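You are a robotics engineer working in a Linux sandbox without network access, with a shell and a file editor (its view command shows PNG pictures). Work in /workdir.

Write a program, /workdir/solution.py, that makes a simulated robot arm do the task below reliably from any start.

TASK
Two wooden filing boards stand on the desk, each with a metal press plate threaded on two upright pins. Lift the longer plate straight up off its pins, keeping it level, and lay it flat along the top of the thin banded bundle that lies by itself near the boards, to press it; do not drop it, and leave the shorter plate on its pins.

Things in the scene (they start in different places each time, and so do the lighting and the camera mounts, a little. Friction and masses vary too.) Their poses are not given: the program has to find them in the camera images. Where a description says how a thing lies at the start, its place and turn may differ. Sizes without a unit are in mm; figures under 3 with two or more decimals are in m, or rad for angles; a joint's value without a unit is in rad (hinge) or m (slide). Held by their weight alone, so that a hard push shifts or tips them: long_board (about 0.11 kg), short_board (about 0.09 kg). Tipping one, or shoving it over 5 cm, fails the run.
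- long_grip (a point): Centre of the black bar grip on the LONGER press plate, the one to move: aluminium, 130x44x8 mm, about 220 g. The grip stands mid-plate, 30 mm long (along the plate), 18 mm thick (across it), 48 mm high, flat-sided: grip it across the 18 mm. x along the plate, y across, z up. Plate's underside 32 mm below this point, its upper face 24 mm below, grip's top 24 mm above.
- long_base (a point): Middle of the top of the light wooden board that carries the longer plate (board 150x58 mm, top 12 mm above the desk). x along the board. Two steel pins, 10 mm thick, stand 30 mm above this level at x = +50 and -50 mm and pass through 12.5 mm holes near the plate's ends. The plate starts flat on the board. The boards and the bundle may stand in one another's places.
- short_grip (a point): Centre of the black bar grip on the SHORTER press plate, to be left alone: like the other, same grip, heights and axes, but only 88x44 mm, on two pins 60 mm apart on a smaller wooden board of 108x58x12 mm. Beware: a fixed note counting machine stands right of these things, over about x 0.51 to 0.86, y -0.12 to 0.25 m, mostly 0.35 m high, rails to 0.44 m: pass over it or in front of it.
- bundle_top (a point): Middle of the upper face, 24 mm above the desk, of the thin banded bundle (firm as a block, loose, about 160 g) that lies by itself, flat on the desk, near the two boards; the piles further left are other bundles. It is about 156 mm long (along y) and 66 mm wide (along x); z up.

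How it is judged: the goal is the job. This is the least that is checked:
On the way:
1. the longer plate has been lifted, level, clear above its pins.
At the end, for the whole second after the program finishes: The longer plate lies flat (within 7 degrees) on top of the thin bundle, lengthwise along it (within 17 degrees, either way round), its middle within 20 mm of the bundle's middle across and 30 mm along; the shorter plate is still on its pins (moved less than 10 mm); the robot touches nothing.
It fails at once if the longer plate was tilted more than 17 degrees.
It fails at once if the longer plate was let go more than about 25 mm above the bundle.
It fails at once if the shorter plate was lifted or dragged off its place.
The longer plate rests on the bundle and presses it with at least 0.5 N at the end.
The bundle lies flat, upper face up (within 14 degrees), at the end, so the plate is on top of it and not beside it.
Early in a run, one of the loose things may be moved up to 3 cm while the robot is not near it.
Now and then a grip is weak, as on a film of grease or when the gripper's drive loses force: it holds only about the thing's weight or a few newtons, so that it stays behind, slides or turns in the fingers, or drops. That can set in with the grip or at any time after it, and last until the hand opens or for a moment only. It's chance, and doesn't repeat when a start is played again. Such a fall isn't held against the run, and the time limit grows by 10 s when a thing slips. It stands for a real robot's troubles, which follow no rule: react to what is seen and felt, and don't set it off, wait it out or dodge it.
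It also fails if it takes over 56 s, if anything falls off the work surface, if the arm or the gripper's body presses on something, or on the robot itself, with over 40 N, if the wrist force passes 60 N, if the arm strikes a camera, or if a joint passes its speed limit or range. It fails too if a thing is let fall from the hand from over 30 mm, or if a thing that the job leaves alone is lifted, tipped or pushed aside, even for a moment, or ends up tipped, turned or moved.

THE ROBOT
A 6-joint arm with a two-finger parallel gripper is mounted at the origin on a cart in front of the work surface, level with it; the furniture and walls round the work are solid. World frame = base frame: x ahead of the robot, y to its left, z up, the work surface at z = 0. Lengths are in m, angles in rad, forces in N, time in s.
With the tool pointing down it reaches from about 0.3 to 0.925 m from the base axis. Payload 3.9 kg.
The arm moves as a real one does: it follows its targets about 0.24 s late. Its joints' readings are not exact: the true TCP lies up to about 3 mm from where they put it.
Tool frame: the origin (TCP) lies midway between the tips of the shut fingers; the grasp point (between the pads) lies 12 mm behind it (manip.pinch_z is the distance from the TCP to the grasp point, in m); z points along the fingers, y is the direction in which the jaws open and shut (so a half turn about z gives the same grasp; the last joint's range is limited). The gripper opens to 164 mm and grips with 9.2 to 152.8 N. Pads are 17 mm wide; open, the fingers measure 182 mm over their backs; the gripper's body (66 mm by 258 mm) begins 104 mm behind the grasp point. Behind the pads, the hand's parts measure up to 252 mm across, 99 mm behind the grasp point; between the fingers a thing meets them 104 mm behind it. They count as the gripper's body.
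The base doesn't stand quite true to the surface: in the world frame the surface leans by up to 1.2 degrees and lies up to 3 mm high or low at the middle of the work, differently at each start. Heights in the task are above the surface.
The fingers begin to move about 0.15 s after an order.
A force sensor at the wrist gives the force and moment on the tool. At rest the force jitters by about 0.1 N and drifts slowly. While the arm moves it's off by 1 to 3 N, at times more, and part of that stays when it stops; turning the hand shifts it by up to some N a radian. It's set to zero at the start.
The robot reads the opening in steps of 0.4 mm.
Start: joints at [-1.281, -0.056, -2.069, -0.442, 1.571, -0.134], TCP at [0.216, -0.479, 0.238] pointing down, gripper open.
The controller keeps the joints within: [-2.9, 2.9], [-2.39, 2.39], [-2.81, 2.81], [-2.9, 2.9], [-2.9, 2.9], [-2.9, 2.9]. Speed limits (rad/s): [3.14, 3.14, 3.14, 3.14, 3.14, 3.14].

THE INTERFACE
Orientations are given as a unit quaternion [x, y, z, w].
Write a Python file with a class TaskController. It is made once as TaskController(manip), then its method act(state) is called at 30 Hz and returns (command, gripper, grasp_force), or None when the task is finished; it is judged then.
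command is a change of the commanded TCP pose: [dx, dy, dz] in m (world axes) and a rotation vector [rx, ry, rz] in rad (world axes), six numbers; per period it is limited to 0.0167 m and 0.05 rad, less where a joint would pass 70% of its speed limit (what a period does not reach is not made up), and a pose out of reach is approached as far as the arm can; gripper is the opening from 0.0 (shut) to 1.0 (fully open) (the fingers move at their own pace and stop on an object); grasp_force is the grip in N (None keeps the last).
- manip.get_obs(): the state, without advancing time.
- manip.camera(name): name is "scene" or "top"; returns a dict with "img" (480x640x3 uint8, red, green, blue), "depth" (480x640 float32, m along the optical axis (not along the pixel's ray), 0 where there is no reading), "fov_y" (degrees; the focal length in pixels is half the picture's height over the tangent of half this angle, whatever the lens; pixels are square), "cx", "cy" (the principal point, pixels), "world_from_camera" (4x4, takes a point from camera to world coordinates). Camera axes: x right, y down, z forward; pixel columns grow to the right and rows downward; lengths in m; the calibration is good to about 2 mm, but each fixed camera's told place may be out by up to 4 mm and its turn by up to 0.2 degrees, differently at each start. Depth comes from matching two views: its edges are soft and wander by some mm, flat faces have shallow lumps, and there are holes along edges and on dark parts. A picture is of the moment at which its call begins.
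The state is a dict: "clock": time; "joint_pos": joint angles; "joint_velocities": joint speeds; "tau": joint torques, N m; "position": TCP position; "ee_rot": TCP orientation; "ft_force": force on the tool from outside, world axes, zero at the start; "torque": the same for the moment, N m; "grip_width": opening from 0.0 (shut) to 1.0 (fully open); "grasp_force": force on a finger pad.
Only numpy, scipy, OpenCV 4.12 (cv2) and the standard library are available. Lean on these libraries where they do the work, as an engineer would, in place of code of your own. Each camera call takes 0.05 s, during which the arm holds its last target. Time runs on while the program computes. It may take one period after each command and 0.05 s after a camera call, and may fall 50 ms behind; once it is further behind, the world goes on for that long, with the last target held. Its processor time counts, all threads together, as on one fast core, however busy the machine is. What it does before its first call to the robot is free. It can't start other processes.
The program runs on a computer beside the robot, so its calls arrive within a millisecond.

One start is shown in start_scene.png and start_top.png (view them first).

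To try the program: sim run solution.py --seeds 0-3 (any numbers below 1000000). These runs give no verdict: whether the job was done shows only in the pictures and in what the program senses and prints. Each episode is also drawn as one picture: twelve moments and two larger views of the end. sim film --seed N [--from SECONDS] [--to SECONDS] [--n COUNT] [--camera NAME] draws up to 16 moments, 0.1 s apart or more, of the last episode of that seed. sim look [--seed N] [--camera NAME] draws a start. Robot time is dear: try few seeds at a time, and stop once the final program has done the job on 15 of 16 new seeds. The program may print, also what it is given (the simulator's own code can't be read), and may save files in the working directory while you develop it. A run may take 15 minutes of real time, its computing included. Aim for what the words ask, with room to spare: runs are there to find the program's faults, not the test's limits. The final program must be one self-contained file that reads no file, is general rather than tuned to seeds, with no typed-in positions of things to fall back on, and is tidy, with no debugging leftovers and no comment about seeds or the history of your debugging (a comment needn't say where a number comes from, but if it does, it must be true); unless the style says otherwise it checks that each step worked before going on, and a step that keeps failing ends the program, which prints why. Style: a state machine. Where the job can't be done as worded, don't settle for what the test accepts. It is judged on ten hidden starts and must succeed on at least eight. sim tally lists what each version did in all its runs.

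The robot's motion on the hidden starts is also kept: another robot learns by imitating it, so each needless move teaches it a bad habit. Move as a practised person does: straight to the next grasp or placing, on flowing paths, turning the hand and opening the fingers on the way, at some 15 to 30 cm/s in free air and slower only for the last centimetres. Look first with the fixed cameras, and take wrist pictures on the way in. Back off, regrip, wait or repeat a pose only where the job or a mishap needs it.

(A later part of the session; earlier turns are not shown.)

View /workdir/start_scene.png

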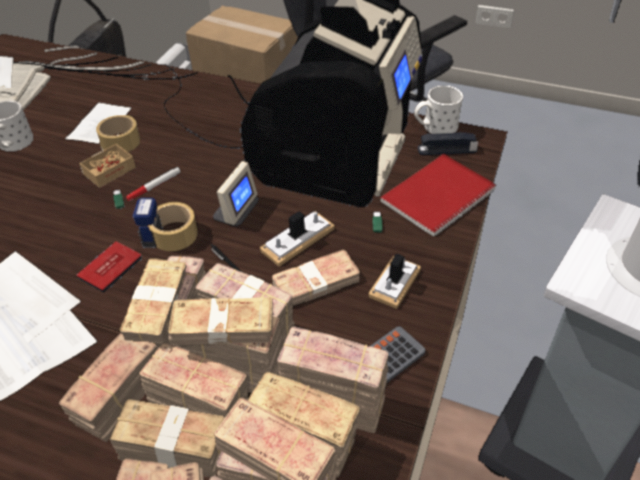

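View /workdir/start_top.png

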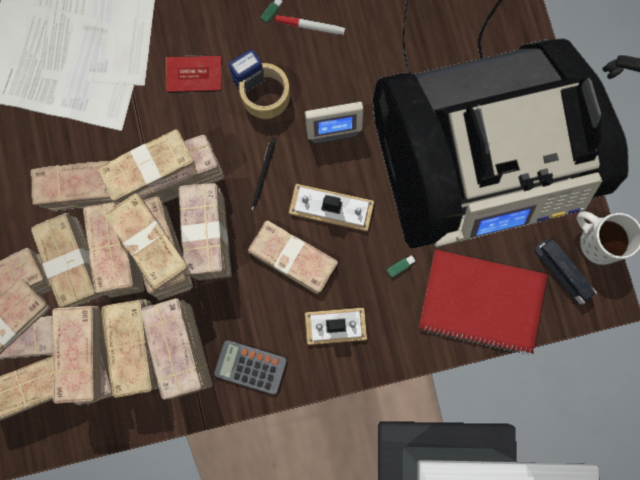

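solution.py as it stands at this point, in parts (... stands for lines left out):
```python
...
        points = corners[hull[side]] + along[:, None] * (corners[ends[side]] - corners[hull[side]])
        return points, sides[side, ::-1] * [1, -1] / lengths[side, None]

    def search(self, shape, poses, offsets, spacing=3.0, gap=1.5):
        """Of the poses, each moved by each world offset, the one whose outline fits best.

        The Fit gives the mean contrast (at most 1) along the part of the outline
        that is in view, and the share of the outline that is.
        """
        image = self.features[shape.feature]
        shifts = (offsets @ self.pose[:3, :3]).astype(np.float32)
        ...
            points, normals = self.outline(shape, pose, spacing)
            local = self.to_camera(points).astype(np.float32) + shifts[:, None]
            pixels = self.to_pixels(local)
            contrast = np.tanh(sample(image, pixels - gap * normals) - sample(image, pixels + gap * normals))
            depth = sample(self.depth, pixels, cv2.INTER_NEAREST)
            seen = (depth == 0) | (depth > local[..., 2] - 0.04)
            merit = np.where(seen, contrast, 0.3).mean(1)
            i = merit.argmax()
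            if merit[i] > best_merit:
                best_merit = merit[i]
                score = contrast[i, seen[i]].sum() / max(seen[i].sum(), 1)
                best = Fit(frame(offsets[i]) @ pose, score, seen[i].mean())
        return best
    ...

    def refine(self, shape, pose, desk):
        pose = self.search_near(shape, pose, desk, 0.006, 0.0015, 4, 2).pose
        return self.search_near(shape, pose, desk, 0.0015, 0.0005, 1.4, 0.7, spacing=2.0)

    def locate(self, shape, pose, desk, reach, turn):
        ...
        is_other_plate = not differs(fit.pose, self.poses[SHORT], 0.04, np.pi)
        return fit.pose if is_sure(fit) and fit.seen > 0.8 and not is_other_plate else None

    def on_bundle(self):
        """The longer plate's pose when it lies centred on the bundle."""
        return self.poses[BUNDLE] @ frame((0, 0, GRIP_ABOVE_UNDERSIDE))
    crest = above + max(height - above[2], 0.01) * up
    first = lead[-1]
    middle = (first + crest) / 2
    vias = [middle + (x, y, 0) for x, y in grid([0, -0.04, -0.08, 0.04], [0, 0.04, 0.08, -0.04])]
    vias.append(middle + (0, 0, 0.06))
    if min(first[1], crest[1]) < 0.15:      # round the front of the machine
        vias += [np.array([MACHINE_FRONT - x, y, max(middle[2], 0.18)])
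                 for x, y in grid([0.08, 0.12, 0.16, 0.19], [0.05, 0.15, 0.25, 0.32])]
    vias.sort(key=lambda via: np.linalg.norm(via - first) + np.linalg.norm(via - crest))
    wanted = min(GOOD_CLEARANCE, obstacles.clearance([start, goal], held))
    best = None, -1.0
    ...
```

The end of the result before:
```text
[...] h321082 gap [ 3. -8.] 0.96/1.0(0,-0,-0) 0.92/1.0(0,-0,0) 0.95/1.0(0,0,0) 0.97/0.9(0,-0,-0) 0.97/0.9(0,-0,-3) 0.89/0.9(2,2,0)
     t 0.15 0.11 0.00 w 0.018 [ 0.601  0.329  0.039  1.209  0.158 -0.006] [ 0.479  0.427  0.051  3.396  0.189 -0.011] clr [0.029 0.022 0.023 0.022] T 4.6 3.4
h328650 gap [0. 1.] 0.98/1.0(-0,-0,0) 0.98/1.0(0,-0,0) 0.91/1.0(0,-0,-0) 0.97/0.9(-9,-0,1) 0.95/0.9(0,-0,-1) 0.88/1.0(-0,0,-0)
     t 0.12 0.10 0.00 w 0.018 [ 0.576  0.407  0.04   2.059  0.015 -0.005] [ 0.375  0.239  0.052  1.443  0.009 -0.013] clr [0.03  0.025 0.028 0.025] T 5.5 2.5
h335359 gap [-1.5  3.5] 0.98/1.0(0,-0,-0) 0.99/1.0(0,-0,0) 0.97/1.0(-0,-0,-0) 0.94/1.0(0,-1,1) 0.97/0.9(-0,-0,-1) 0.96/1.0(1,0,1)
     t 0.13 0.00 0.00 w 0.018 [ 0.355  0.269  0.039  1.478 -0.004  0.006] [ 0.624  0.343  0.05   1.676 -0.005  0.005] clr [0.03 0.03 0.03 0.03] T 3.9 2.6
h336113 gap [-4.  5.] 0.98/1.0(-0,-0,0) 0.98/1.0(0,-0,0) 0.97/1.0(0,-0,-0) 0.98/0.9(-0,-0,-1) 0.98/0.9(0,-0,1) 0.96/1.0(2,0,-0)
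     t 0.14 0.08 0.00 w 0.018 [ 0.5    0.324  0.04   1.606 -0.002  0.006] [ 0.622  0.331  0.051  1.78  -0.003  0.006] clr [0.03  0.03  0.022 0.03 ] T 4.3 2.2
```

View /workdir/pics/fit.png

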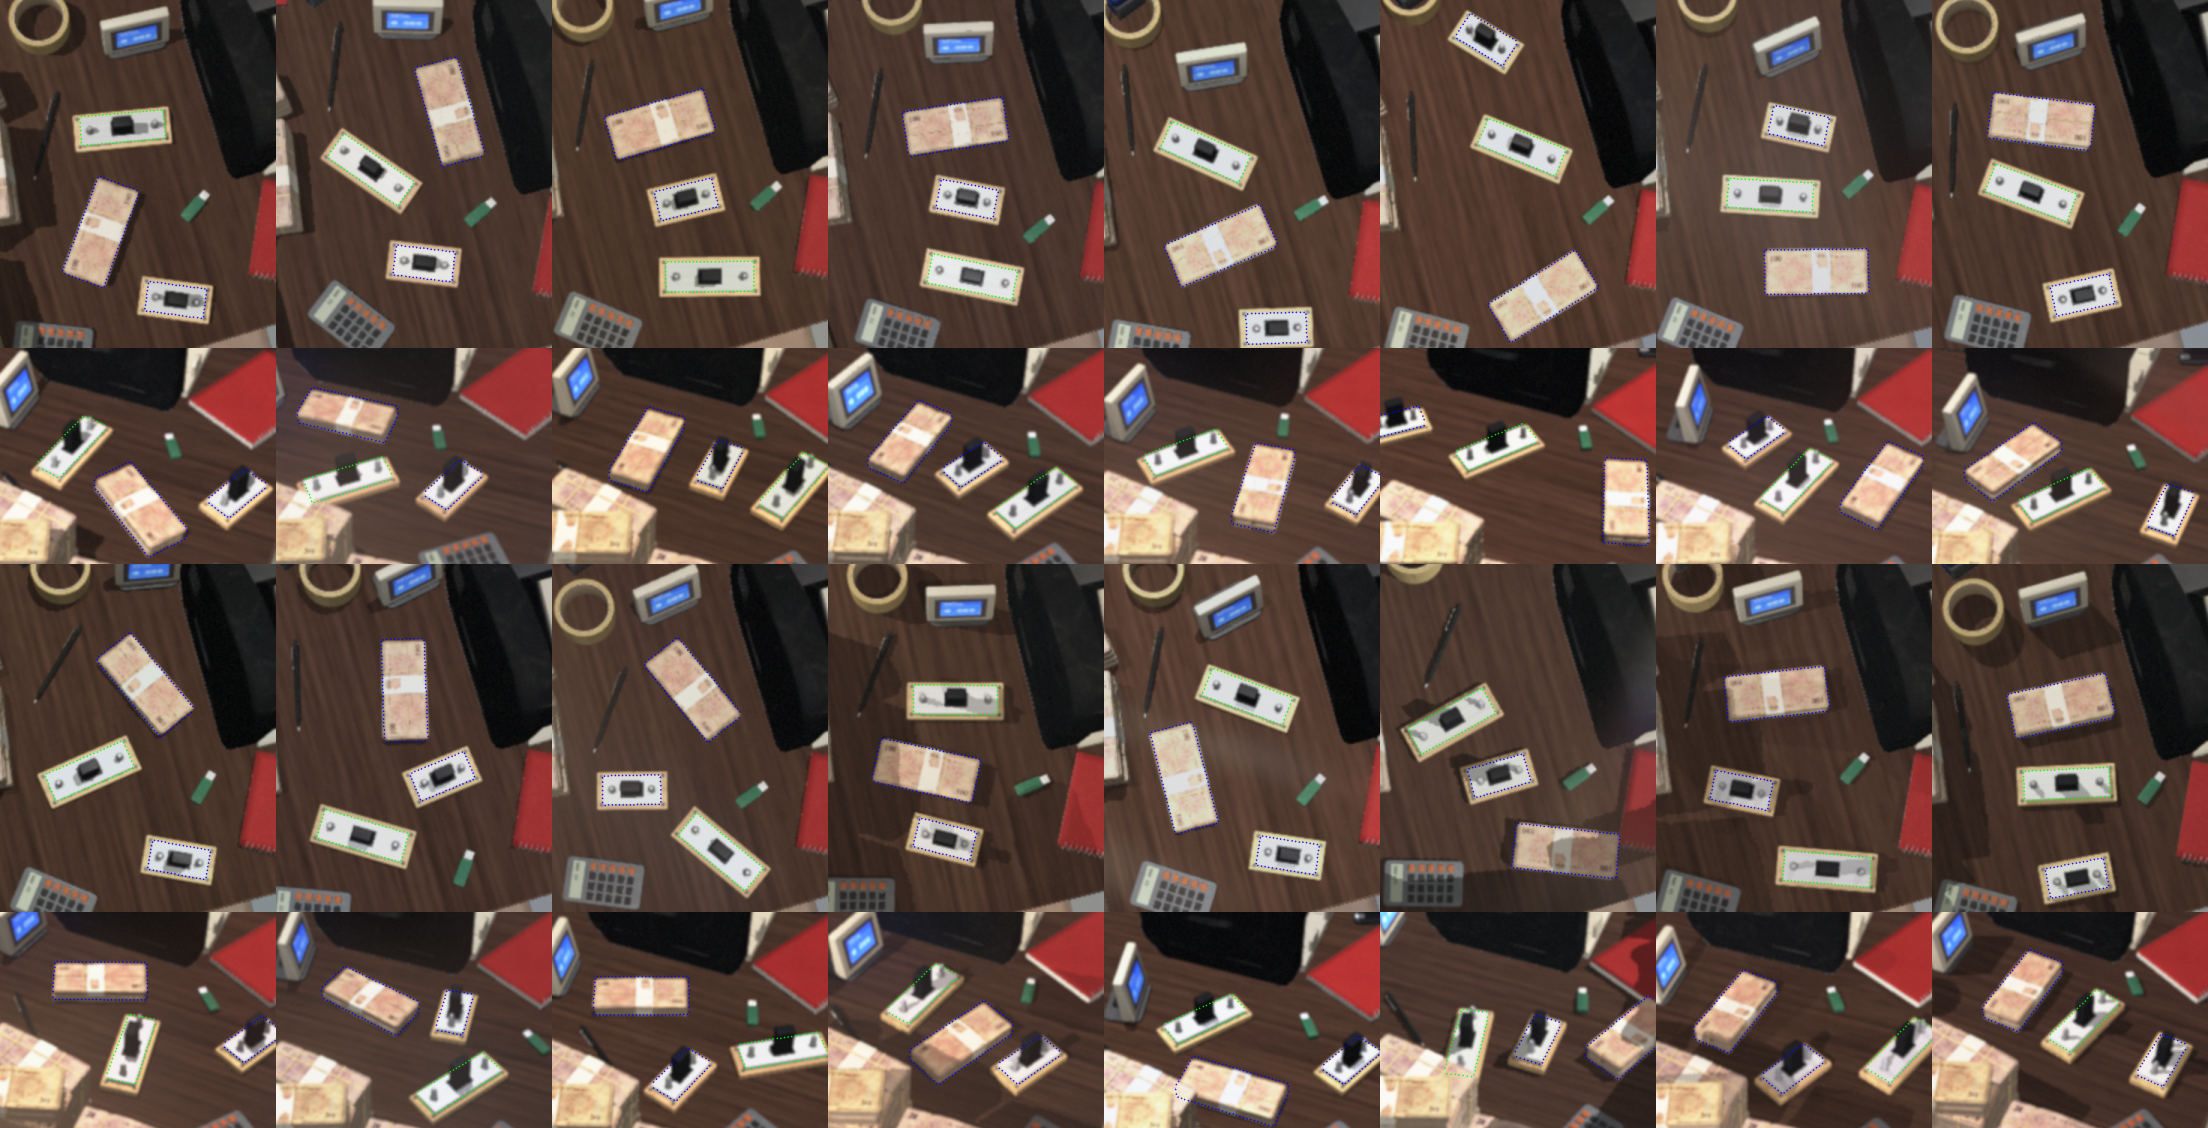

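```bash
cd /workdir; python3 - <<'E'
s=open('solution.py').read()
s=s.replace('''    def search(self, shape, poses, offsets, spacing=3.0, gap=1.5):''','''    def search(self, shape, poses, offsets, spacing=3.0, gap=1.5, softness=1.0):''')
s=s.replace('''        that is in view, and the share of the outline that is.
''','''        that is in view, and the share of the outline that is. Contrast saturates,
        less so with more `softness`, which finds the middle of an edge more exactly.
''')
s=s.replace('''            contrast = np.tanh(sample(image, pixels - gap * normals) - sample(image, pixels + gap * normals))
''','''            contrast = sample(image, pixels - gap * normals) - sample(image, pixels + gap * normals)
''')
s=s.replace("merit = np.where(seen, contrast, 0.3).mean(1)","merit = np.where(seen, np.tanh(contrast / softness), 0.3).mean(1)")
s=s.replace("score = contrast[i, seen[i]].sum() /","score = np.tanh(contrast[i, seen[i]]).sum() /")
s=s.replace("0.0015, 0.0005, 1.4, 0.7, spacing=2.0)","0.0015, 0.0005, 2.1, 0.7, spacing=2.0, softness=3.0)")
s=s.replace('''    vias = [middle + (x, y, 0) for x, y in grid([0, -0.04, -0.08, 0.04], [0, 0.04, 0.08, -0.04])]
    vias.append(middle + (0, 0, 0.06))
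    if min(first[1], crest[1]) < 0.15:      # round the front of the machine
        vias += [np.array([MACHINE_FRONT - x, y, max(middle[2], 0.18)])
                 for x, y in grid([0.08, 0.12, 0.16, 0.19], [0.05, 0.15, 0.25, 0.32])]
''','''    vias = [middle, middle + (0, 0, 0.06)]
    if min(first[1], crest[1]) > 0:
        vias += [middle + (x, y, 0) for x, y in grid([0, -0.04, -0.08, 0.04], [0, 0.04, 0.08, -0.04])[1:]]
    if min(first[1], crest[1]) < 0.15:      # round the front of the machine
        vias += [np.array([MACHINE_FRONT - x, y, max(middle[2], 0.18)])
                 for x, y in grid([0.08, 0.12, 0.16, 0.19], [0.05, 0.18, 0.30])]
''')
s=s.replace('''    def on_bundle(self):''','''    def recalibrate(self, offset):
        """Move all that the cameras report, and have reported, by the offset."""
        self.shift = {name: shift + offset for name, shift in self.shift.items()}
        self.poses = {shape: frame(offset) @ pose for shape, pose in self.poses.items()}

    def lies_on_bundle(self, plate):
        gap = between(self.on_bundle(), plate)
        return (np.abs(gap[:3, 3]) < [0.020, 0.014, 0.008]).all() and abs(gap[0, 0]) > np.cos(np.radians(11)) \\
            and gap[2, 2] > np.cos(np.radians(5))

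    def on_bundle(self):''')
s+='''

# ----------------------------------------------------------- state machine

class TaskController:
    """survey > approach > grip > carry > lower > release > verify

    Each state is a generator that yields the robot's commands and returns the
    next state. A lost plate or a bump leads to recover, and if the plate cannot
    be seen from there, to stand_back; both lead back to approach.
    """

    def __init__(self, manip):
        self.manip = manip
        self.obs = self.command = None
        self.velocity = np.zeros(3)
        self.opening = FULL_OPENING
        self.scene = self.up = self.grasp = self.held = self.path = None
        self.path_time = self.path_clock = self.to_go = self.slide = 0.0
        self.tries = 0
        self.touched_down = False
        self.machine = self.run()

    def act(self, state):
        self.obs = state
        return next(self.machine, None)

    def run(self):
        self.command = self.hand()
        state = self.survey
        try:
            while state is not None:
                state = yield from state()
        except Failure as failure:
            print(f"Stopped in {state.__name__}: {failure}")

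    def report(self, text):
        print(f"{self.obs['clock']:.1f} s: {text}")

    # Sensing and moving.

    def hand(self):
        pose = frame(self.obs["position"])
        pose[:3, :3] = Rotation.from_quat(self.obs["ee_rot"]).as_matrix() @ TURN_OVER
        return pose

    def width(self):
        return self.obs["grip_width"] * FULL_OPENING

    def is_holding(self):
        return self.width() > self.grasp.width - 0.005

    def step_to(self, target):
        """One period's command, small enough for the arm to carry it out in full."""
        move = target[:3, 3] - self.command[:3, 3]
        turn = Rotation.from_matrix(target[:3, :3] @ self.command[:3, :3].T).as_rotvec()
        joint = wrap(last_joint(target) - last_joint(self.command))
        excess = max(1.0, np.linalg.norm(move) / 0.015, np.linalg.norm(turn) / 0.048, abs(joint) / 0.06)
        move, turn = move / excess, turn / excess
        self.command[:3, 3] += move
        self.command[:3, :3] = Rotation.from_rotvec(turn).as_matrix() @ self.command[:3, :3]
        return np.r_[move, turn], self.opening / FULL_OPENING, GRIP_FORCE

    def wait(self, done, timeout, target=None):
        """Stay at the target until done() or the time is up; returns done()."""
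        self.velocity = np.zeros(3)
        target = self.command.copy() if target is None else target
        end = self.obs["clock"] + timeout
        while not done() and self.obs["clock"] < end:
            yield self.step_to(target)
        return done()

    def has_arrived(self, tolerance=0.002):
        return not differs(self.hand(), self.command, tolerance, 0.02)

    def set_path(self, path, ease_in=SPEED, creep=0.0):
        path.schedule(np.linalg.norm(self.velocity), ease_in, creep)
        self.path, self.path_time, self.to_go = path, 0.0, path.length
        self.path_clock = self.manip.get_obs()["clock"] - PERIOD

    def advance(self):
        """The next command along the path. Time spent on a picture is made up."""
        self.path_time += np.clip(self.obs["clock"] - self.path_clock, PERIOD, 3 * PERIOD)
        self.path_clock = self.obs["clock"]
        target, self.to_go = self.path.at(self.path_time)
        self.velocity = (self.path.at(self.path_time + PERIOD)[0] - target)[:3, 3] / PERIOD
        return self.step_to(target)

    def is_under_way(self):
        return self.to_go > 1e-6 or differs(self.command, self.path.at(np.inf)[0], 1e-5, 1e-3)

    def travel(self, path, ease_in=SPEED):
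        self.set_path(path, ease_in)
        while self.is_under_way():
            yield self.advance()

    def flowing_lead(self):
        """First points for a path that carries on from the present motion."""
        here = self.command[:3, 3].copy()
        return [here, here + 0.15 * self.velocity] if self.velocity.any() else [here]

    def clear_path(self, goal, lead, height, drop, held=None):
        path, clearance = plan_path(self.scene.obstacles, self.command, goal, lead, self.up, height, drop, held)
        if clearance < LEAST_CLEARANCE:
            raise Failure("there is no room for the hand")
        return path

    def look_for_nudges(self, camera, shapes):
        view = self.scene.view(camera)
        return any([self.scene.track(view, shape) for shape in shapes])

    def plan_approach(self):
        self.grasp = choose_grasp(self.scene, self.command, self.manip.pinch_z)
        self.opening = self.grasp.width + 2 * JAW_GAP
        height = min(self.command[2, 3], 0.14)
        self.set_path(self.clear_path(self.grasp.hand, self.flowing_lead(), height, 0.045))

    def plan_carry(self, lead, ease_in=SPEED):
        """A path that ends below the bundle's top, so that touch decides where to stop."""
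        goal = placings(self.scene, self.command, self.held)[0][1]
        if self.scene.obstacles.clearance([goal]) < GOOD_CLEARANCE / 2:
            nudges = grid(span(0.012, 0.012), span(0.008, 0.008), np.radians(span(7, 7)))
            goal = placings(self.scene, self.command, self.held, nudges)[0][1]
        overshoot = 0.006 + self.slide
        height = goal[2, 3] + CARRY_HEIGHT - BUNDLE.rest - GRIP_ABOVE_UNDERSIDE
        path = self.clear_path(frame(-overshoot * self.up) @ goal, lead, height, 0.035 + overshoot, self.held)
        self.set_path(path, ease_in, creep=overshoot + 0.003)

    def check_hold(self):
        """Look at the plate in the hand; True if it has slid or turned there."""
        self.obs = self.manip.get_obs()
        hand, view = self.hand(), self.scene.view("scene")
        pads = frame((0, 0, -self.manip.pinch_z))
        poses = [hand @ np.linalg.inv(pads) @ frame(pitch=angle) @ pads @ self.held
                 for angle in np.radians(span(18, 3))]
        offsets = -np.arange(-0.006, 0.036 - self.slide, 0.002)[:, None] * self.up
        fit = view.search(LONG, poses, offsets, softness=2.0)
        gap = between(hand @ self.held, fit.pose)
        if not is_sure(fit) or (gap[2, 3] > -0.007 and gap[2, 2] > np.cos(np.radians(7))):
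            return False
        self.report("the plate has shifted in the fingers")
        self.slide += max(-gap[2, 3], 0)
        self.held = between(hand, fit.pose)
        return True

    # The states.

    def survey(self):
        for last in (False, False, True):
            try:
                self.scene = Scene(self.manip)
                break
            except Failure:
                if last:
                    raise
                yield from self.wait(lambda: False, 0.3)
        self.up = self.scene.desk[:3, 2]
        return self.approach

    def approach(self):
        self.tries += 1
        if self.tries > MAX_GRASPS:
            raise Failure(f"the plate is not in place after {MAX_GRASPS} tries")
        self.plan_approach()
        # Cameras, and how far from the grasp to look again at things that may have been nudged.
        looks = [("top", 0.45), ("scene", 0.22), ("scene", 0.06)] if self.tries == 1 else []
        rest_force = self.obs["ft_force"]
        while self.is_under_way() or not self.has_arrived():
            if looks and self.to_go < looks[0][1]:
                if self.look_for_nudges(looks.pop(0)[0], (LONG, BUNDLE)):
                    self.report("something has moved; changing course")
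                    self.plan_approach()
            if np.linalg.norm(self.obs["ft_force"] - rest_force) > BUMP_FORCE:
                self.report("bumped on the way to the plate")
                return self.recover
            if self.path_time > self.path.times[-1] + 1.5:
                self.report("the hand did not reach the plate")
                return self.recover
            yield self.advance()
        return self.grip

    def grip(self):
        self.opening = 0.0
        yield from self.wait(lambda: self.obs["grasp_force"] > 0.7 * GRIP_FORCE, 1.2)
        if self.obs["grasp_force"] < 0.7 * GRIP_FORCE or abs(self.width() - self.grasp.width) > 0.004:
            self.report("the fingers have no firm hold of the grip")
            return self.recover
        # The jaws have centred the plate, so any offset seen across them is the cameras' error.
        view, plate = self.scene.view("scene"), self.scene.poses[LONG]
        self.held, self.slide = between(self.grasp.hand, plate), 0.0
        self.scene.track(view, BUNDLE)
        fit = view.refine(LONG, plate, self.scene.desk)
        if is_sure(fit):
            jaws = self.grasp.hand[:3, 1]
            self.scene.recalibrate(jaws * (jaws @ (plate - fit.pose)[:3, 3]))
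        return self.carry

    def carry(self):
        start = self.command[:3, 3].copy()
        crest = max(CARRY_HEIGHT - LONG.rest - LIFT_STRAIGHT, 0.01)
        self.plan_carry([start + LIFT_STRAIGHT * self.up, start + (LIFT_STRAIGHT + crest) * self.up], ease_in=0.04)
        rest_force = self.obs["ft_force"]
        checked_lift = checked_arrival = False
        while self.to_go > 0.03 + self.slide:
            if not self.is_holding():
                self.report("the plate has slipped out")
                return self.recover
            if np.linalg.norm(self.obs["ft_force"] - rest_force) > BUMP_FORCE:
                self.report("the plate has caught on something")
                return self.put_back
            changed = False
            if not checked_lift and self.obs["position"][2] > start[2] + 0.045:
                checked_lift, changed = True, self.check_hold()
            elif checked_lift and not checked_arrival and self.to_go < 0.07 + self.slide:
                checked_arrival, changed = True, self.check_hold()
            if changed:
                self.plan_carry(self.flowing_lead())
            yield self.advance()
        return self.lower

    def lower(self):
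        forces = [self.obs["ft_force"][2]]
        self.touched_down = False
        while self.is_under_way() or not self.has_arrived(0.001):
            if not self.is_holding():
                self.report("the plate has slipped out")
                return self.recover
            if self.obs["ft_force"][2] - np.median(forces) > CONTACT_FORCE:
                self.touched_down = True
                break
            if self.path_time > self.path.times[-1] + 0.6:
                break
            forces.append(self.obs["ft_force"][2])
            yield self.advance()
        self.scene.poses[LONG] = self.hand() @ self.held
        return self.release

    def release(self):
        yield from self.let_go(self.hand())
        yield from self.travel(straight_path(self.command, 0.06 * self.command[:3, 2]), ease_in=0.08)
        return self.verify

    def let_go(self, target):
        self.opening = self.grasp.width + 2 * JAW_GAP
        if not (yield from self.wait(lambda: self.width() > self.grasp.width + 0.010, 1.5, target)):
            raise Failure("the fingers do not open")

    def verify(self):
        yield from self.wait(lambda: self.has_arrived(0.01), 0.5)
        view = self.scene.view("scene")
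        fit = view.locate(LONG, self.scene.on_bundle(), self.scene.desk, 0.024, 18)
        if is_sure(fit) and self.scene.lies_on_bundle(fit.pose):
            self.report("the plate lies on the bundle")
            return None
        if fit.seen < 0.75 and self.touched_down and self.scene.lies_on_bundle(self.scene.poses[LONG]):
            self.report("the plate is partly hidden, but was felt to land on the bundle")
            return None
        self.report("the plate is not seen on the bundle")
        return self.recover

    def put_back(self):
        """Go back along the path and set the plate down where it was taken from."""
        rest_force = self.obs["ft_force"][2]
        time = self.path_time
        while time > 0 and self.is_holding() and self.obs["ft_force"][2] < max(rest_force, 0) + BUMP_FORCE:
            time -= PERIOD / 2
            yield self.step_to(self.path.at(time)[0])
        yield from self.wait(self.has_arrived, 0.5)
        return self.recover

    def recover(self):
        """Open, get the fingers above everything, and see where the plate is now."""
        hand = self.hand()
        guess = self.scene.poses[LONG] if self.held is None else hand @ self.held
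        guess = self.scene.desk @ frame((*between(self.scene.desk, guess)[:2, 3], LONG.rest), yaw_of(guess))
        self.held = None
        yield from self.let_go(hand if self.command[2, 3] < hand[2, 3] else self.command.copy())
        if self.command[2, 3] < 0.10:
            yield from self.travel(straight_path(self.command, (0.11 - self.command[2, 3]) * self.up), ease_in=0.08)
        yield from self.wait(lambda: self.has_arrived(0.005), 0.6)
        view = self.scene.view("scene")
        return self.take_stock(view, self.scene.find_plate(view, guess)) or self.stand_back

    def stand_back(self):
        """Clear the view from above and search the whole desk."""
        place = np.array([MACHINE_FRONT - 0.14, 0.05, 0.18])
        goal = frame(place, base_angle(place))
        yield from self.travel(self.clear_path(goal, self.flowing_lead(), 0.18, 0.0))
        yield from self.wait(lambda: self.has_arrived(0.01), 0.6)
        view = self.scene.view("top")
        following = self.take_stock(view, self.scene.find_plate(view, self.scene.detect(view, LONG)))
        if following is None:
            raise Failure("the longer plate does not lie so that it can be taken")
        return following

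    def take_stock(self, view, plate):
        """The state that follows from seeing the plate at this pose; None if it was not seen."""
        if plate is None:
            return None
        self.scene.poses[LONG] = plate
        self.scene.track(view, BUNDLE)
        return self.finish if self.scene.lies_on_bundle(plate) else self.approach

    def finish(self):
        self.report("the plate lies on the bundle")
        yield from self.wait(self.has_arrived, 0.3)
'''
s=s.replace('''            self.report("the plate lies on the bundle")
            return None
        if fit.seen < 0.75''','''            return self.finish
        if fit.seen < 0.75''').replace('''but was felt to land on the bundle")
            return None''','''but was felt to land")
            return self.finish''')
open('solution.py','w').write(s)
E
cat > mk.sh <<'E'
cat solution.py harness.py ${1:-} > dev.py
E
cat > harness.py <<'E'

import pickle, time
np.set_printoptions(precision=3,suppress=True,linewidth=200)
Base=TaskController
class Spy:
    def __init__(s,m): s.m=m; s.pinch_z=m.pinch_z; s.shots=[]; s.get_obs=m.get_obs
    def camera(s,n):
        o=s.m.get_obs(); c=s.m.camera(n); s.shots.append((n,o,c)); return c
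_search=View.search
def search(self,shape,poses,offsets,**k):
    f=_search(self,shape,poses,offsets,**k)
    if k.get('softness')==2.0:
        g=between(poses[len(poses)//2],f.pose); print('   inhand %.2f %.2f'%(f.score,f.seen),(g[:3,3]*1e3).round(1),'tilt %.0f'%np.degrees(np.arccos(min(g[2,2],1))))
    return f
View.search=search
_rc=Scene.recalibrate
def rc(self,o): print('   recal',(o*1e3).round(1)); _rc(self,o)
Scene.recalibrate=rc
_lb=Scene.lies_on_bundle
def lb(self,p):
    g=between(self.on_bundle(),p); print('   onbundle',(g[:3,3]*1e3).round(1),'%.1f'%np.degrees(wrap(yaw_of(g),np.pi))); return _lb(self,p)
Scene.lies_on_bundle=lb
_tr=Scene.track
def tr(self,v,sh):
    a=self.poses[sh]; r=_tr(self,v,sh)
    if r: print('   moved',sh.size[0],((self.poses[sh]-a)[:3,3]*1e3).round(1),'%.1f'%np.degrees(yaw_of(between(a,self.poses[sh]))))
    return r
Scene.track=tr
class TaskController(Base):
    def __init__(s,m):
        s.log=[]; s.name=''; s.trace=[]; Base.__init__(s,Spy(m))
    def run(s):
        s.command=s.hand(); state=s.survey
        try:
            while state is not None:
                s.name=state.__name__; s.trace.append('%s@%.1f'%(s.name,s.obs['clock']))
                if s.name=='grip': print('   grasp w',s.grasp.width,to_vector(s.grasp.hand),'clr %.3f'%s.scene.obstacles.clearance([s.grasp.hand]))
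                if s.name=='release': print('   touched',s.touched_down,'dz %.1f'%(1e3*between(s.scene.on_bundle(),s.hand()@s.held)[2,3]),'clr %.3f'%s.scene.obstacles.clearance([s.hand()]))
                state=yield from state()
        except Failure as f: print('STOPPED',state.__name__,f)
    def act(s,st):
        r=Base.act(s,st)
        if r is None:
            i=int(abs(s.manip.shots[0][2]['world_from_camera'][0,3])*1e6)
            s.manip.camera('scene')
            print('   id',i,*s.trace); pickle.dump((s.log,s.manip.shots),open('data/r%d.pkl'%i,'wb'))
        else:
            r=s.inject(r); s.log.append((s.name,st,s.command.copy(),r))
        return r
    def inject(s,r): return r
E
sh mk.sh; sim run dev.py --seeds 0-1
```

```text
seed 0: ran (10.47 s, 0.17 s of it while the program computed)
  peaks (forces smoothed over 0.04 s; joint_speed as a share of its limit): {'wrist_N': 13.95, 'joint_speed': 0.26}
  printed:
       moved 0.156 [  1.5 -15.   -0.2] -0.7
    3.3 s: something has moved; changing course
       grasp w 0.03 [ 0.569  0.402  0.041 -0.607 -0.166  0.009] clr 0.030
       recal [0.8 1.2 0. ]
       inhand 0.89 0.88 [ 0.  0. -4.] tilt 0
       inhand 0.81 0.91 [-0.  0. -4.] tilt 0
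       touched True dz 1.3 clr 0.025
       onbundle [0.9 1.3 0. ] 0.0
    8.9 s: the plate lies on the bundle
       id 337726 survey@0.0 approach@0.0 grip@5.0 carry@5.4 lower@7.1 release@7.9 verify@8.9 finish@8.9
seed 1: ran (10.38 s, 0.15 s of it while the program computed)
  peaks (forces smoothed over 0.04 s; joint_speed as a share of its limit): {'wrist_N': 12.21, 'joint_speed': 0.25}
  printed:
       moved 0.156 [22.  -9.5 -0.4] 0.0
    2.9 s: something has moved; changing course
       grasp w 0.018 [ 0.38   0.292  0.041  1.559 -0.003  0.017] clr 0.030
       recal [ 2.5 -0.  -0. ]
       inhand 0.85 0.89 [ 0. -0. -4.] tilt 0
       inhand 0.81 0.85 [-0.3  0.  -6. ] tilt 3
       touched True dz -0.3 clr 0.024
       onbundle [ 2.  -4.2  0. ] 0.7
    8.8 s: the plate lies on the bundle
       id 362032 survey@0.0 approach@0.0 grip@4.6 carry@5.0 lower@6.9 release@7.8 verify@8.8 finish@8.8
seed 0 drawn, picture: /workdir/pics/film_19_0.png
seed 1 drawn, picture: /workdir/pics/film_19_1.png
2 run
```

View /workdir/pics/film_19_0.png

```bash
cd /workdir; cat > lg.py <<'E'
import pickle,sys,numpy as np
np.set_printoptions(precision=1,suppress=True,linewidth=200,floatmode='fixed')
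log,sh=pickle.load(open('data/r%s.pkl'%sys.argv[1],'rb'))
a,b=map(float,sys.argv[2:4]); k=int(sys.argv[4]) if len(sys.argv)>4 else 1
print([(n,round(o['clock'],2)) for n,o,c in sh])
for n,st,c,r in log[::k]:
    if a<=st['clock']<=b: print('%.2f %-8s'%(st['clock'],n),c[:3,3]*1e3,st['position']*1e3,'w %.1f f %.1f'%(st['grip_width']*164,st['grasp_force']),st['ft_force'],'q6 %.2f'%st['joint_pos'][5])
E
python3 lg.py 362032 3.9 9
```

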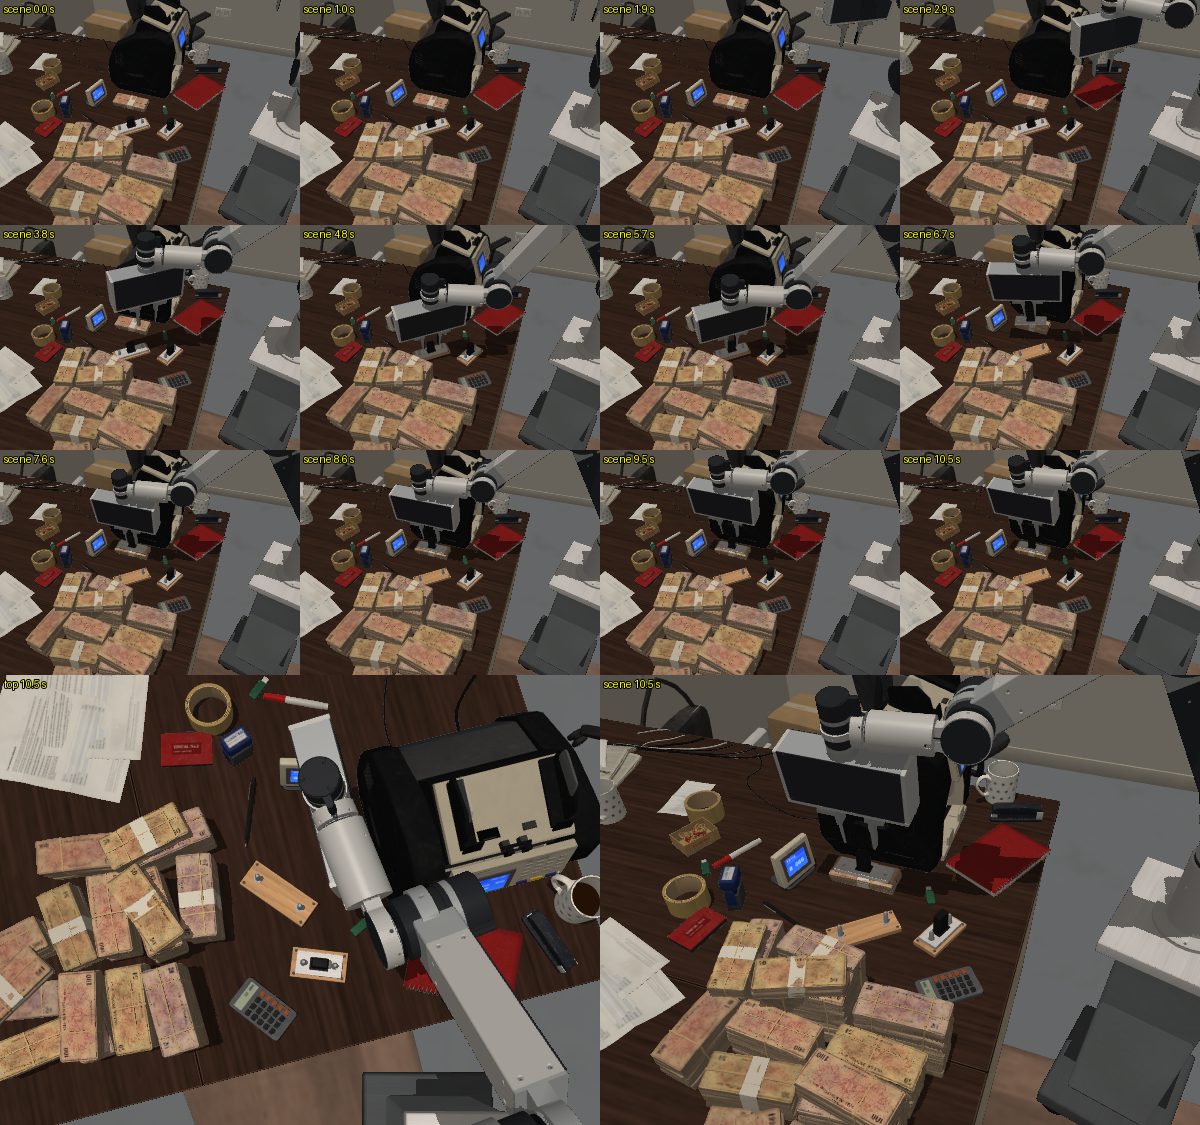

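```text
[('top', 0.0), ('scene', 0.05), ('top', 1.98), ('scene', 2.93), ('scene', 3.72), ('scene', 5.03), ('scene', 5.72), ('scene', 6.67), ('scene', 8.85), ('scene', 9.03)]
3.90 approach [380.0 292.1  61.9] [381.0 287.5 108.3] w 44.2 f 0.0 [-1.4  2.2  1.1] q6 -1.04
3.93 approach [380.0 292.1  58.7] [381.4 288.9 102.4] w 44.2 f 0.0 [-1.7  2.3 -1.6] q6 -1.05
3.97 approach [379.9 292.1  55.9] [381.5 289.8  96.1] w 44.2 f 0.0 [-0.9  2.3 -2.5] q6 -1.05
4.00 approach [379.9 292.1  53.5] [381.4 290.5  90.0] w 44.2 f 0.0 [-0.7  2.2 -1.6] q6 -1.05
4.03 approach [379.8 292.1  51.3] [381.3 290.9  84.2] w 44.2 f 0.0 [-0.5  3.1 -1.7] q6 -1.05
4.07 approach [379.8 292.2  49.4] [381.1 291.2  78.9] w 44.2 f 0.0 [-0.2  2.7 -0.8] q6 -1.05
4.10 approach [379.8 292.2  47.8] [380.9 291.5  74.1] w 44.2 f 0.0 [-0.9  1.7 -1.2] q6 -1.05
4.13 approach [379.8 292.2  46.4] [380.8 291.7  69.8] w 44.2 f 0.0 [-0.2  1.8 -0.7] q6 -1.05
4.17 approach [379.7 292.2  45.2] [380.7 291.8  65.9] w 44.2 f 0.0 [-0.7  1.6 -0.8] q6 -1.06
4.20 approach [379.7 292.2  44.0] [380.6 291.9  62.6] w 44.2 f 0.0 [-0.7  0.9 -0.7] q6 -1.06
4.23 approach [379.7 292.2  43.1] [380.5 292.0  59.6] w 44.2 f 0.0 [-0.1  1.0 -1.2] q6 -1.06
4.27 approach [379.7 292.2  42.3] [380.5 292.0  56.9] w 44.2 f 0.0 [ 0.1  1.3 -0.4] q6 -1.06
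4.30 approach [379.7 292.2  41.5] [380.4 292.1  54.5] w 44.2 f 0.0 [ 0.0  1.6 -0.6] q6 -1.06
4.33 approach [379.7 292.2  40.8] [380.3 292.1  52.5] w 44.2 f 0.0 [-0.8  1.2  0.1] q6 -1.06
4.37 approach [379.7 292.2  40.8] [380.3 292.1  50.6] w 44.2 f 0.0 [-0.1  1.2  0.6] q6 -1.06
4.40 approach [379.7 292.2  40.8] [380.2 292.2  49.0] w 44.2 f 0.0 [-0.6  1.6  0.4] q6 -1.06
4.43 approach [379.7 292.2  40.8] [380.2 292.1  47.5] w 44.2 f 0.0 [-0.4  1.1 -0.1] q6 -1.06
4.47 approach [379.7 292.2  40.8] [380.1 292.1  46.2] w 44.2 f 0.0 [-0.4  1.4 -0.5] q6 -1.06
4.50 approach [379.7 292.2  40.8] [380.0 292.1  45.1] w 44.2 f 0.0 [-0.2  1.5  0.1] q6 -1.06
4.53 approach [379.7 292.2  40.8] [380.0 292.1  44.2] w 44.2 f 0.0 [-0.2  1.5 -0.4] q6 -1.06
4.57 approach [379.7 292.2  40.8] [380.0 292.1  43.5] w 44.2 f 0.0 [-0.1  1.5 -0.3] q6 -1.06
4.60 approach [379.7 292.2  40.8] [379.9 292.1  43.0] w 44.2 f 0.0 [-0.2  1.3  0.1] q6 -1.06
4.63 grip     [379.7 292.2  40.8] [379.9 292.0  42.5] w 44.2 f 0.0 [-0.0  1.4 -0.0] q6 -1.06
4.67 grip     [379.7 292.2  40.8] [379.9 292.0  42.3] w 44.2 f 0.0 [-0.5  1.2 -0.1] q6 -1.06
4.70 grip     [379.7 292.2  40.8] [379.9 292.0  42.0] w 44.2 f 0.0 [-0.5  1.1 -0.2] q6 -1.06
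4.73 grip     [379.7 292.2  40.8] [379.9 292.0  41.8] w 44.2 f 0.0 [-0.4  1.5  0.1] q6 -1.06
4.77 grip     [379.7 292.2  40.8] [379.9 292.0  41.7] w 44.2 f 0.0 [-0.4  1.7  0.1] q6 -1.06
4.80 grip     [379.7 292.2  40.8] [379.9 292.1  41.6] w 43.4 f 0.0 [-0.4  1.7  0.3] q6 -1.06
4.83 grip     [379.7 292.2  40.8] [379.8 292.0  41.5] w 40.6 f 0.0 [-0.4  1.5  0.3] q6 -1.06
4.87 grip     [379.7 292.2  40.8] [379.8 292.1  41.4] w 37.0 f 0.0 [-0.2  1.4  0.3] q6 -1.06
4.90 grip     [379.7 292.2  40.8] [379.8 292.1  41.4] w 32.6 f 0.0 [-0.5  1.4  0.5] q6 -1.06
4.93 grip     [379.7 292.2  40.8] [379.8 292.1  41.3] w 27.8 f 0.0 [-0.5  1.4  0.3] q6 -1.06
4.97 grip     [379.7 292.2  40.8] [379.8 292.1  41.3] w 23.1 f 0.1 [-0.6  1.3  0.2] q6 -1.06
5.00 grip     [379.7 292.2  40.8] [379.9 292.1  41.3] w 18.3 f 0.1 [0.4 0.7 0.7] q6 -1.06
5.03 carry    [379.7 292.2  42.0] [379.9 292.1  41.4] w 17.9 f 30.0 [-0.8  0.9  2.7] q6 -1.06
5.12 carry    [379.7 292.2  45.8] [379.9 292.1  41.3] w 17.9 f 30.0 [-1.3  0.5  3.8] q6 -1.06
5.15 carry    [379.8 292.2  47.9] [379.9 292.1  41.3] w 17.9 f 30.0 [-1.7  0.3  4.3] q6 -1.06
5.18 carry    [379.8 292.1  50.3] [379.9 292.1  41.3] w 17.9 f 30.0 [-1.7  0.4  4.2] q6 -1.06
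5.22 carry    [379.9 292.1  53.1] [379.7 292.0  41.4] w 17.9 f 30.0 [ 0.5  1.9 -2.1] q6 -1.06
5.25 carry    [379.9 292.1  56.2] [379.2 291.8  41.6] w 17.9 f 30.0 [ 0.0  2.0 -3.2] q6 -1.06
5.28 carry    [380.0 292.1  59.9] [378.6 291.5  42.2] w 17.9 f 30.0 [-1.0  1.1 -3.6] q6 -1.06
5.32 carry    [380.1 292.1  64.0] [378.3 291.3  43.3] w 17.9 f 30.0 [-1.1  1.3 -2.8] q6 -1.06
5.35 carry    [380.1 292.1  68.7] [378.3 291.3  45.0] w 17.9 f 30.0 [-0.8  0.4 -2.8] q6 -1.06
5.38 carry    [380.2 292.1  74.1] [378.5 291.4  47.1] w 17.9 f 30.0 [-0.8  0.9 -3.6] q6 -1.06
5.42 carry    [380.3 292.1  80.2] [378.7 291.5  49.6] w 17.9 f 30.0 [-0.4  1.1 -3.5] q6 -1.06
5.45 carry    [380.4 292.0  86.7] [378.9 291.6  52.5] w 17.9 f 30.0 [-0.1  1.3 -3.0] q6 -1.06
5.48 carry    [380.5 292.0  93.0] [379.0 291.7  55.6] w 17.9 f 30.0 [-0.5  1.8 -2.8] q6 -1.06
5.52 carry    [380.8 292.0  98.6] [379.1 291.7  59.2] w 17.9 f 30.0 [-0.5  1.6 -2.2] q6 -1.06
5.55 carry    [381.9 292.3 103.4] [379.2 291.8  63.2] w 17.9 f 30.0 [ 0.3  1.1 -2.5] q6 -1.06
5.58 carry    [383.8 292.7 107.7] [379.3 291.8  67.7] w 17.9 f 30.0 [-0.1  1.6 -3.2] q6 -1.06
5.62 carry    [386.7 293.4 111.5] [379.5 291.9  72.5] w 17.9 f 30.0 [-1.0  2.1 -2.6] q6 -1.06
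5.65 carry    [390.6 294.2 115.0] [379.7 292.1  77.6] w 17.9 f 30.0 [ 0.1  1.5 -3.3] q6 -1.06
5.68 carry    [395.5 295.4 118.1] [380.2 292.2  82.7] w 17.9 f 30.0 [-1.0  1.7 -2.5] q6 -1.06
5.72 carry    [401.5 296.8 120.6] [380.8 292.5  87.7] w 17.9 f 30.0 [-2.2  1.2 -2.7] q6 -1.06
5.80 carry    [415.7 300.2 123.7] [384.4 293.4  99.2] w 17.9 f 30.0 [-0.5  1.3 -1.5] q6 -1.06
5.83 carry    [428.6 303.2 125.4] [386.4 294.0 103.2] w 17.9 f 30.0 [-0.4  1.5 -0.5] q6 -1.07
5.87 carry    [437.6 305.4 125.8] [388.5 294.5 106.5] w 17.9 f 30.0 [-1.9  1.0 -1.0] q6 -1.07
5.90 carry    [446.7 307.5 125.8] [391.3 295.1 109.5] w 17.9 f 30.0 [-4.7  1.1 -1.8] q6 -1.07
5.93 carry    [455.8 309.7 125.6] [395.5 296.1 112.4] w 17.9 f 30.0 [-4.0  0.4 -2.1] q6 -1.08
5.97 carry    [464.9 311.8 125.5] [401.3 297.6 115.2] w 17.9 f 30.0 [-4.4  0.4 -2.0] q6 -1.08
6.00 carry    [474.0 314.0 125.3] [408.2 299.4 117.8] w 17.9 f 30.0 [-3.3 -0.4 -0.3] q6 -1.09
6.03 carry    [483.1 316.1 125.2] [415.8 301.3 120.0] w 17.9 f 30.0 [-1.6  0.1  0.6] q6 -1.10
6.07 carry    [492.1 318.3 125.0] [423.7 303.2 121.6] w 17.9 f 30.0 [-0.5  0.1  0.7] q6 -1.11
6.10 carry    [501.2 320.5 124.9] [431.9 305.3 122.9] w 17.9 f 30.0 [-1.5  1.8 -1.1] q6 -1.13
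6.13 carry    [510.3 322.6 124.7] [440.2 307.3 123.8] w 17.9 f 30.0 [-0.2  2.1 -1.7] q6 -1.14
6.17 carry    [519.4 324.8 124.6] [448.8 309.3 124.5] w 17.9 f 30.0 [-0.3  0.9 -1.4] q6 -1.15
6.20 carry    [528.5 326.9 124.5] [457.5 311.4 124.9] w 17.9 f 30.0 [-1.7  2.6 -1.0] q6 -1.17
6.23 carry    [537.6 329.1 124.3] [466.3 313.5 125.3] w 17.9 f 30.0 [-1.5  2.9 -1.3] q6 -1.18
6.27 carry    [546.7 331.3 124.2] [475.2 315.7 125.4] w 17.9 f 30.0 [-0.8  1.4 -0.5] q6 -1.20
6.30 carry    [555.7 333.4 124.0] [484.1 317.8 125.5] w 17.9 f 30.0 [-0.1  1.2 -2.6] q6 -1.21
6.33 carry    [564.8 335.6 123.9] [493.0 320.0 125.6] w 17.9 f 30.0 [-1.2  1.1 -3.1] q6 -1.23
6.37 carry    [573.9 337.7 123.7] [502.0 322.1 125.6] w 17.9 f 30.0 [-1.4  1.8 -3.1] q6 -1.24
6.40 carry    [583.0 339.9 123.3] [511.1 324.3 125.5] w 17.9 f 30.0 [-0.4  3.1 -1.2] q6 -1.26
6.43 carry    [592.0 342.1 122.5] [520.1 326.4 125.5] w 17.9 f 30.0 [ 0.2  2.3 -1.3] q6 -1.27
6.47 carry    [600.5 344.1 121.0] [529.2 328.6 125.4] w 17.9 f 30.0 [-0.7  1.1 -2.7] q6 -1.29
6.50 carry    [608.2 345.9 119.1] [538.3 330.8 125.3] w 17.9 f 30.0 [-0.4  0.5 -2.7] q6 -1.30
6.53 carry    [615.1 347.6 116.5] [547.4 333.0 125.1] w 17.9 f 30.0 [-0.4  1.8 -1.8] q6 -1.32
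6.57 carry    [621.0 349.0 113.4] [556.5 335.2 124.8] w 17.9 f 30.0 [-1.4  2.0 -1.2] q6 -1.33
6.60 carry    [625.9 350.2 109.8] [565.5 337.3 124.4] w 17.9 f 30.0 [-0.6  1.7 -2.3] q6 -1.35
6.63 carry    [629.9 351.2 105.7] [574.2 339.4 123.6] w 17.9 f 30.0 [ 0.4  1.1 -1.0] q6 -1.36
6.67 carry    [633.0 351.9 101.2] [582.7 341.4 122.6] w 17.9 f 30.0 [-0.4  0.6 -0.2] q6 -1.37
6.75 carry    [636.8 352.9  87.9] [601.3 345.8 118.2] w 17.9 f 30.0 [ 2.1  1.8 -1.0] q6 -1.39
6.78 carry    [636.9 353.0  82.9] [607.2 347.2 115.9] w 17.9 f 30.0 [ 0.1  2.5 -2.6] q6 -1.40
6.82 carry    [636.9 353.0  78.4] [612.3 348.3 113.6] w 17.9 f 30.0 [-0.0  1.8 -3.3] q6 -1.41
6.85 carry    [636.8 353.0  74.5] [616.8 349.4 110.9] w 17.9 f 30.0 [ 0.2  2.2 -0.3] q6 -1.41
6.88 carry    [636.7 353.0  71.1] [620.8 350.3 107.1] w 17.9 f 30.0 [ 1.3  1.7 -0.7] q6 -1.42
6.92 lower    [636.7 353.1  68.2] [624.1 351.1 102.7] w 17.9 f 30.0 [-0.4  2.5 -1.5] q6 -1.42
6.95 lower    [636.6 353.1  65.5] [626.7 351.7  97.9] w 17.9 f 30.0 [-1.1  2.0 -1.2] q6 -1.42
6.98 lower    [636.6 353.1  63.2] [628.7 352.1  93.1] w 17.9 f 30.0 [ 0.1  1.2 -2.3] q6 -1.43
7.02 lower    [636.6 353.1  61.3] [630.2 352.5  88.4] w 17.9 f 30.0 [-0.1  1.1 -2.8] q6 -1.43
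7.05 lower    [636.5 353.1  59.5] [631.4 352.8  84.0] w 17.9 f 30.0 [ 0.7  1.5 -3.2] q6 -1.43
7.08 lower    [636.5 353.1  58.0] [632.4 353.0  80.0] w 17.9 f 30.0 [-0.5  1.7 -2.3] q6 -1.43
7.12 lower    [636.5 353.1  56.7] [633.3 353.1  76.5] w 17.9 f 30.0 [-1.3  2.8 -2.3] q6 -1.43
7.15 lower    [636.5 353.1  55.5] [634.2 353.3  73.4] w 17.9 f 30.0 [-0.8  2.7 -2.8] q6 -1.43
7.18 lower    [636.5 353.1  54.4] [635.2 353.5  70.9] w 17.9 f 30.0 [-1.0  1.9 -3.0] q6 -1.43
7.22 lower    [636.4 353.1  53.6] [635.8 353.6  68.5] w 17.9 f 30.0 [-0.0  1.8 -2.5] q6 -1.43
7.25 lower    [636.4 353.1  52.8] [636.2 353.6  66.2] w 17.9 f 30.0 [-0.6  1.3 -2.4] q6 -1.43
7.28 lower    [636.4 353.1  52.0] [636.4 353.6  64.1] w 17.9 f 30.0 [-0.5  0.4 -2.5] q6 -1.43
7.32 lower    [636.4 353.1  51.3] [636.5 353.5  62.1] w 17.9 f 30.0 [-1.0  0.7 -2.1] q6 -1.43
7.35 lower    [636.4 353.1  50.7] [636.5 353.4  60.3] w 17.9 f 30.0 [-1.4  0.8 -2.0] q6 -1.43
7.38 lower    [636.4 353.1  50.1] [636.5 353.3  58.8] w 17.9 f 30.0 [-1.1  0.9 -2.1] q6 -1.43
7.42 lower    [636.4 353.1  49.5] [636.6 353.3  57.4] w 17.9 f 30.0 [-0.9  1.2 -2.3] q6 -1.43
7.45 lower    [636.4 353.1  48.9] [636.6 353.2  56.2] w 17.9 f 30.0 [-0.6  1.5 -1.7] q6 -1.43
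7.48 lower    [636.4 353.1  48.3] [636.6 353.2  55.1] w 17.9 f 30.0 [-0.7  1.4 -1.7] q6 -1.43
7.52 lower    [636.4 353.1  47.7] [636.6 353.1  54.1] w 17.9 f 30.0 [-1.0  1.3 -1.5] q6 -1.43
7.55 lower    [636.3 353.1  47.1] [636.6 353.2  53.2] w 17.9 f 30.0 [-0.9  1.0 -2.0] q6 -1.43
7.58 lower    [636.3 353.1  46.5] [636.6 353.1  52.4] w 17.9 f 30.0 [-0.8  1.3 -1.8] q6 -1.43
7.62 lower    [636.3 353.1  45.9] [636.6 353.1  51.7] w 17.9 f 30.0 [-1.0  1.4 -2.4] q6 -1.43
7.65 lower    [636.3 353.1  45.3] [636.6 353.1  50.9] w 17.9 f 30.0 [-0.5  0.8 -1.8] q6 -1.43
7.68 lower    [636.3 353.1  44.7] [636.6 353.1  50.2] w 17.9 f 30.0 [-0.5  0.6 -1.6] q6 -1.43
7.72 lower    [636.3 353.1  44.1] [636.5 353.1  49.5] w 17.9 f 30.0 [-0.4  1.3 -1.4] q6 -1.43
7.75 lower    [636.3 353.1  43.5] [636.5 353.0  48.8] w 17.9 f 30.0 [-0.6  0.7 -1.1] q6 -1.43
7.78 release  [636.7 353.2  48.4] [636.7 353.2  48.4] w 17.9 f 30.0 [-1.9  0.1  6.6] q6 -1.43
7.82 release  [636.7 353.2  48.4] [637.2 353.3  48.5] w 17.9 f 30.0 [-3.1  0.4 10.6] q6 -1.43
7.85 release  [636.7 353.2  48.4] [637.6 353.5  48.4] w 17.9 f 30.0 [-4.1  0.3 13.8] q6 -1.43
7.88 release  [636.7 353.2  48.4] [637.8 353.6  48.4] w 17.9 f 30.0 [-3.4  0.0 11.6] q6 -1.43
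7.92 release  [636.7 353.2  48.4] [637.8 353.6  48.4] w 17.9 f 30.0 [-3.5  0.2 10.7] q6 -1.43
7.95 release  [636.7 353.2  48.4] [637.8 353.6  48.4] w 18.3 f 0.0 [0.7 2.0 1.5] q6 -1.43
7.98 release  [636.7 353.2  48.4] [637.5 353.3  48.1] w 21.1 f 0.0 [-0.7  0.9  0.7] q6 -1.43
8.02 release  [636.7 353.2  48.4] [637.3 353.2  47.9] w 25.1 f 0.0 [-0.5  1.4  0.3] q6 -1.43
8.05 release  [636.7 353.2  49.8] [637.1 353.1  47.8] w 29.4 f 0.0 [-0.8  1.6 -0.1] q6 -1.43
8.08 release  [636.7 353.1  51.1] [637.0 353.0  47.6] w 33.8 f 0.0 [-0.6  1.4  0.2] q6 -1.43
8.12 release  [636.8 353.1  53.5] [636.9 352.9  47.6] w 38.6 f 0.0 [-0.6  1.4  0.2] q6 -1.43
8.15 release  [636.8 353.1  56.4] [636.8 352.8  47.6] w 41.4 f 0.0 [-0.4  1.4  0.1] q6 -1.43
8.18 release  [636.9 353.1  60.1] [636.7 352.8  47.9] w 42.6 f 0.0 [-0.2  1.4 -0.2] q6 -1.43
8.22 release  [637.0 353.1  64.5] [636.5 352.6  48.3] w 43.4 f 0.0 [-0.3  1.9 -1.0] q6 -1.43
8.25 release  [637.0 353.1  69.5] [636.2 352.5  49.0] w 43.8 f 0.0 [-1.0  1.7 -0.6] q6 -1.43
8.28 release  [637.1 353.0  74.7] [635.9 352.3  50.0] w 43.8 f 0.0 [-1.5  1.4 -0.8] q6 -1.43
8.32 release  [637.2 353.0  79.5] [635.7 352.2  51.5] w 43.8 f 0.0 [-1.3  0.9 -1.5] q6 -1.43
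8.35 release  [637.3 353.0  83.7] [635.7 352.2  53.9] w 43.8 f 0.0 [-1.6  1.3 -1.5] q6 -1.43
8.38 release  [637.3 353.0  87.3] [635.9 352.3  56.8] w 44.2 f 0.0 [-1.0  1.4 -0.4] q6 -1.43
8.42 release  [637.4 353.0  90.5] [636.2 352.4  60.3] w 44.2 f 0.0 [-0.5  1.4 -0.0] q6 -1.43
8.45 release  [637.4 353.0  93.3] [636.4 352.6  64.2] w 44.2 f 0.0 [ 0.2  1.5 -0.8] q6 -1.43
8.48 release  [637.5 353.0  95.7] [636.8 352.7  68.4] w 44.2 f 0.0 [-0.0  1.9 -0.8] q6 -1.43
8.52 release  [637.5 352.9  97.9] [637.1 352.8  72.5] w 44.2 f 0.0 [-1.3  1.7  0.1] q6 -1.43
8.55 release  [637.5 352.9  99.8] [637.3 352.9  76.5] w 44.2 f 0.0 [-0.9  2.0  0.5] q6 -1.43
8.58 release  [637.5 352.9 101.4] [637.5 352.9  80.2] w 44.2 f 0.0 [-0.5  2.1  0.0] q6 -1.43
8.62 release  [637.6 352.9 102.9] [637.6 352.9  83.7] w 44.2 f 0.0 [-0.4  2.2 -0.4] q6 -1.43
8.65 release  [637.6 352.9 104.1] [637.7 352.9  87.0] w 44.2 f 0.0 [-0.9  1.4  0.4] q6 -1.43
8.68 release  [637.6 352.9 105.2] [637.7 352.9  89.9] w 44.2 f 0.0 [-0.4  1.4 -0.1] q6 -1.43
8.72 release  [637.6 352.9 106.1] [637.7 352.9  92.5] w 44.2 f 0.0 [-0.8  1.3 -0.0] q6 -1.43
8.75 release  [637.6 352.9 106.9] [637.7 352.9  94.9] w 44.2 f 0.0 [-0.2  1.4  0.4] q6 -1.43
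8.78 release  [637.6 352.9 107.7] [637.7 352.9  97.0] w 44.2 f 0.0 [-0.2  1.5  0.1] q6 -1.43
8.82 release  [637.7 352.9 108.4] [637.7 352.8  98.8] w 44.2 f 0.0 [-0.6  0.7  0.4] q6 -1.43
8.85 finish   [637.7 352.9 108.4] [637.7 352.8 100.5] w 44.2 f 0.0 [-0.5  0.9  0.6] q6 -1.43
8.93 finish   [637.7 352.9 108.4] [637.7 352.8 103.9] w 44.2 f 0.0 [-1.1  1.4 -0.5] q6 -1.43
8.97 finish   [637.7 352.9 108.4] [637.7 352.8 104.9] w 44.2 f 0.0 [-0.9  1.1 -0.0] q6 -1.43
9.00 finish   [637.7 352.9 108.4] [637.7 352.7 105.8] w 44.2 f 0.0 [-0.6  1.2  0.0] q6 -1.43
```

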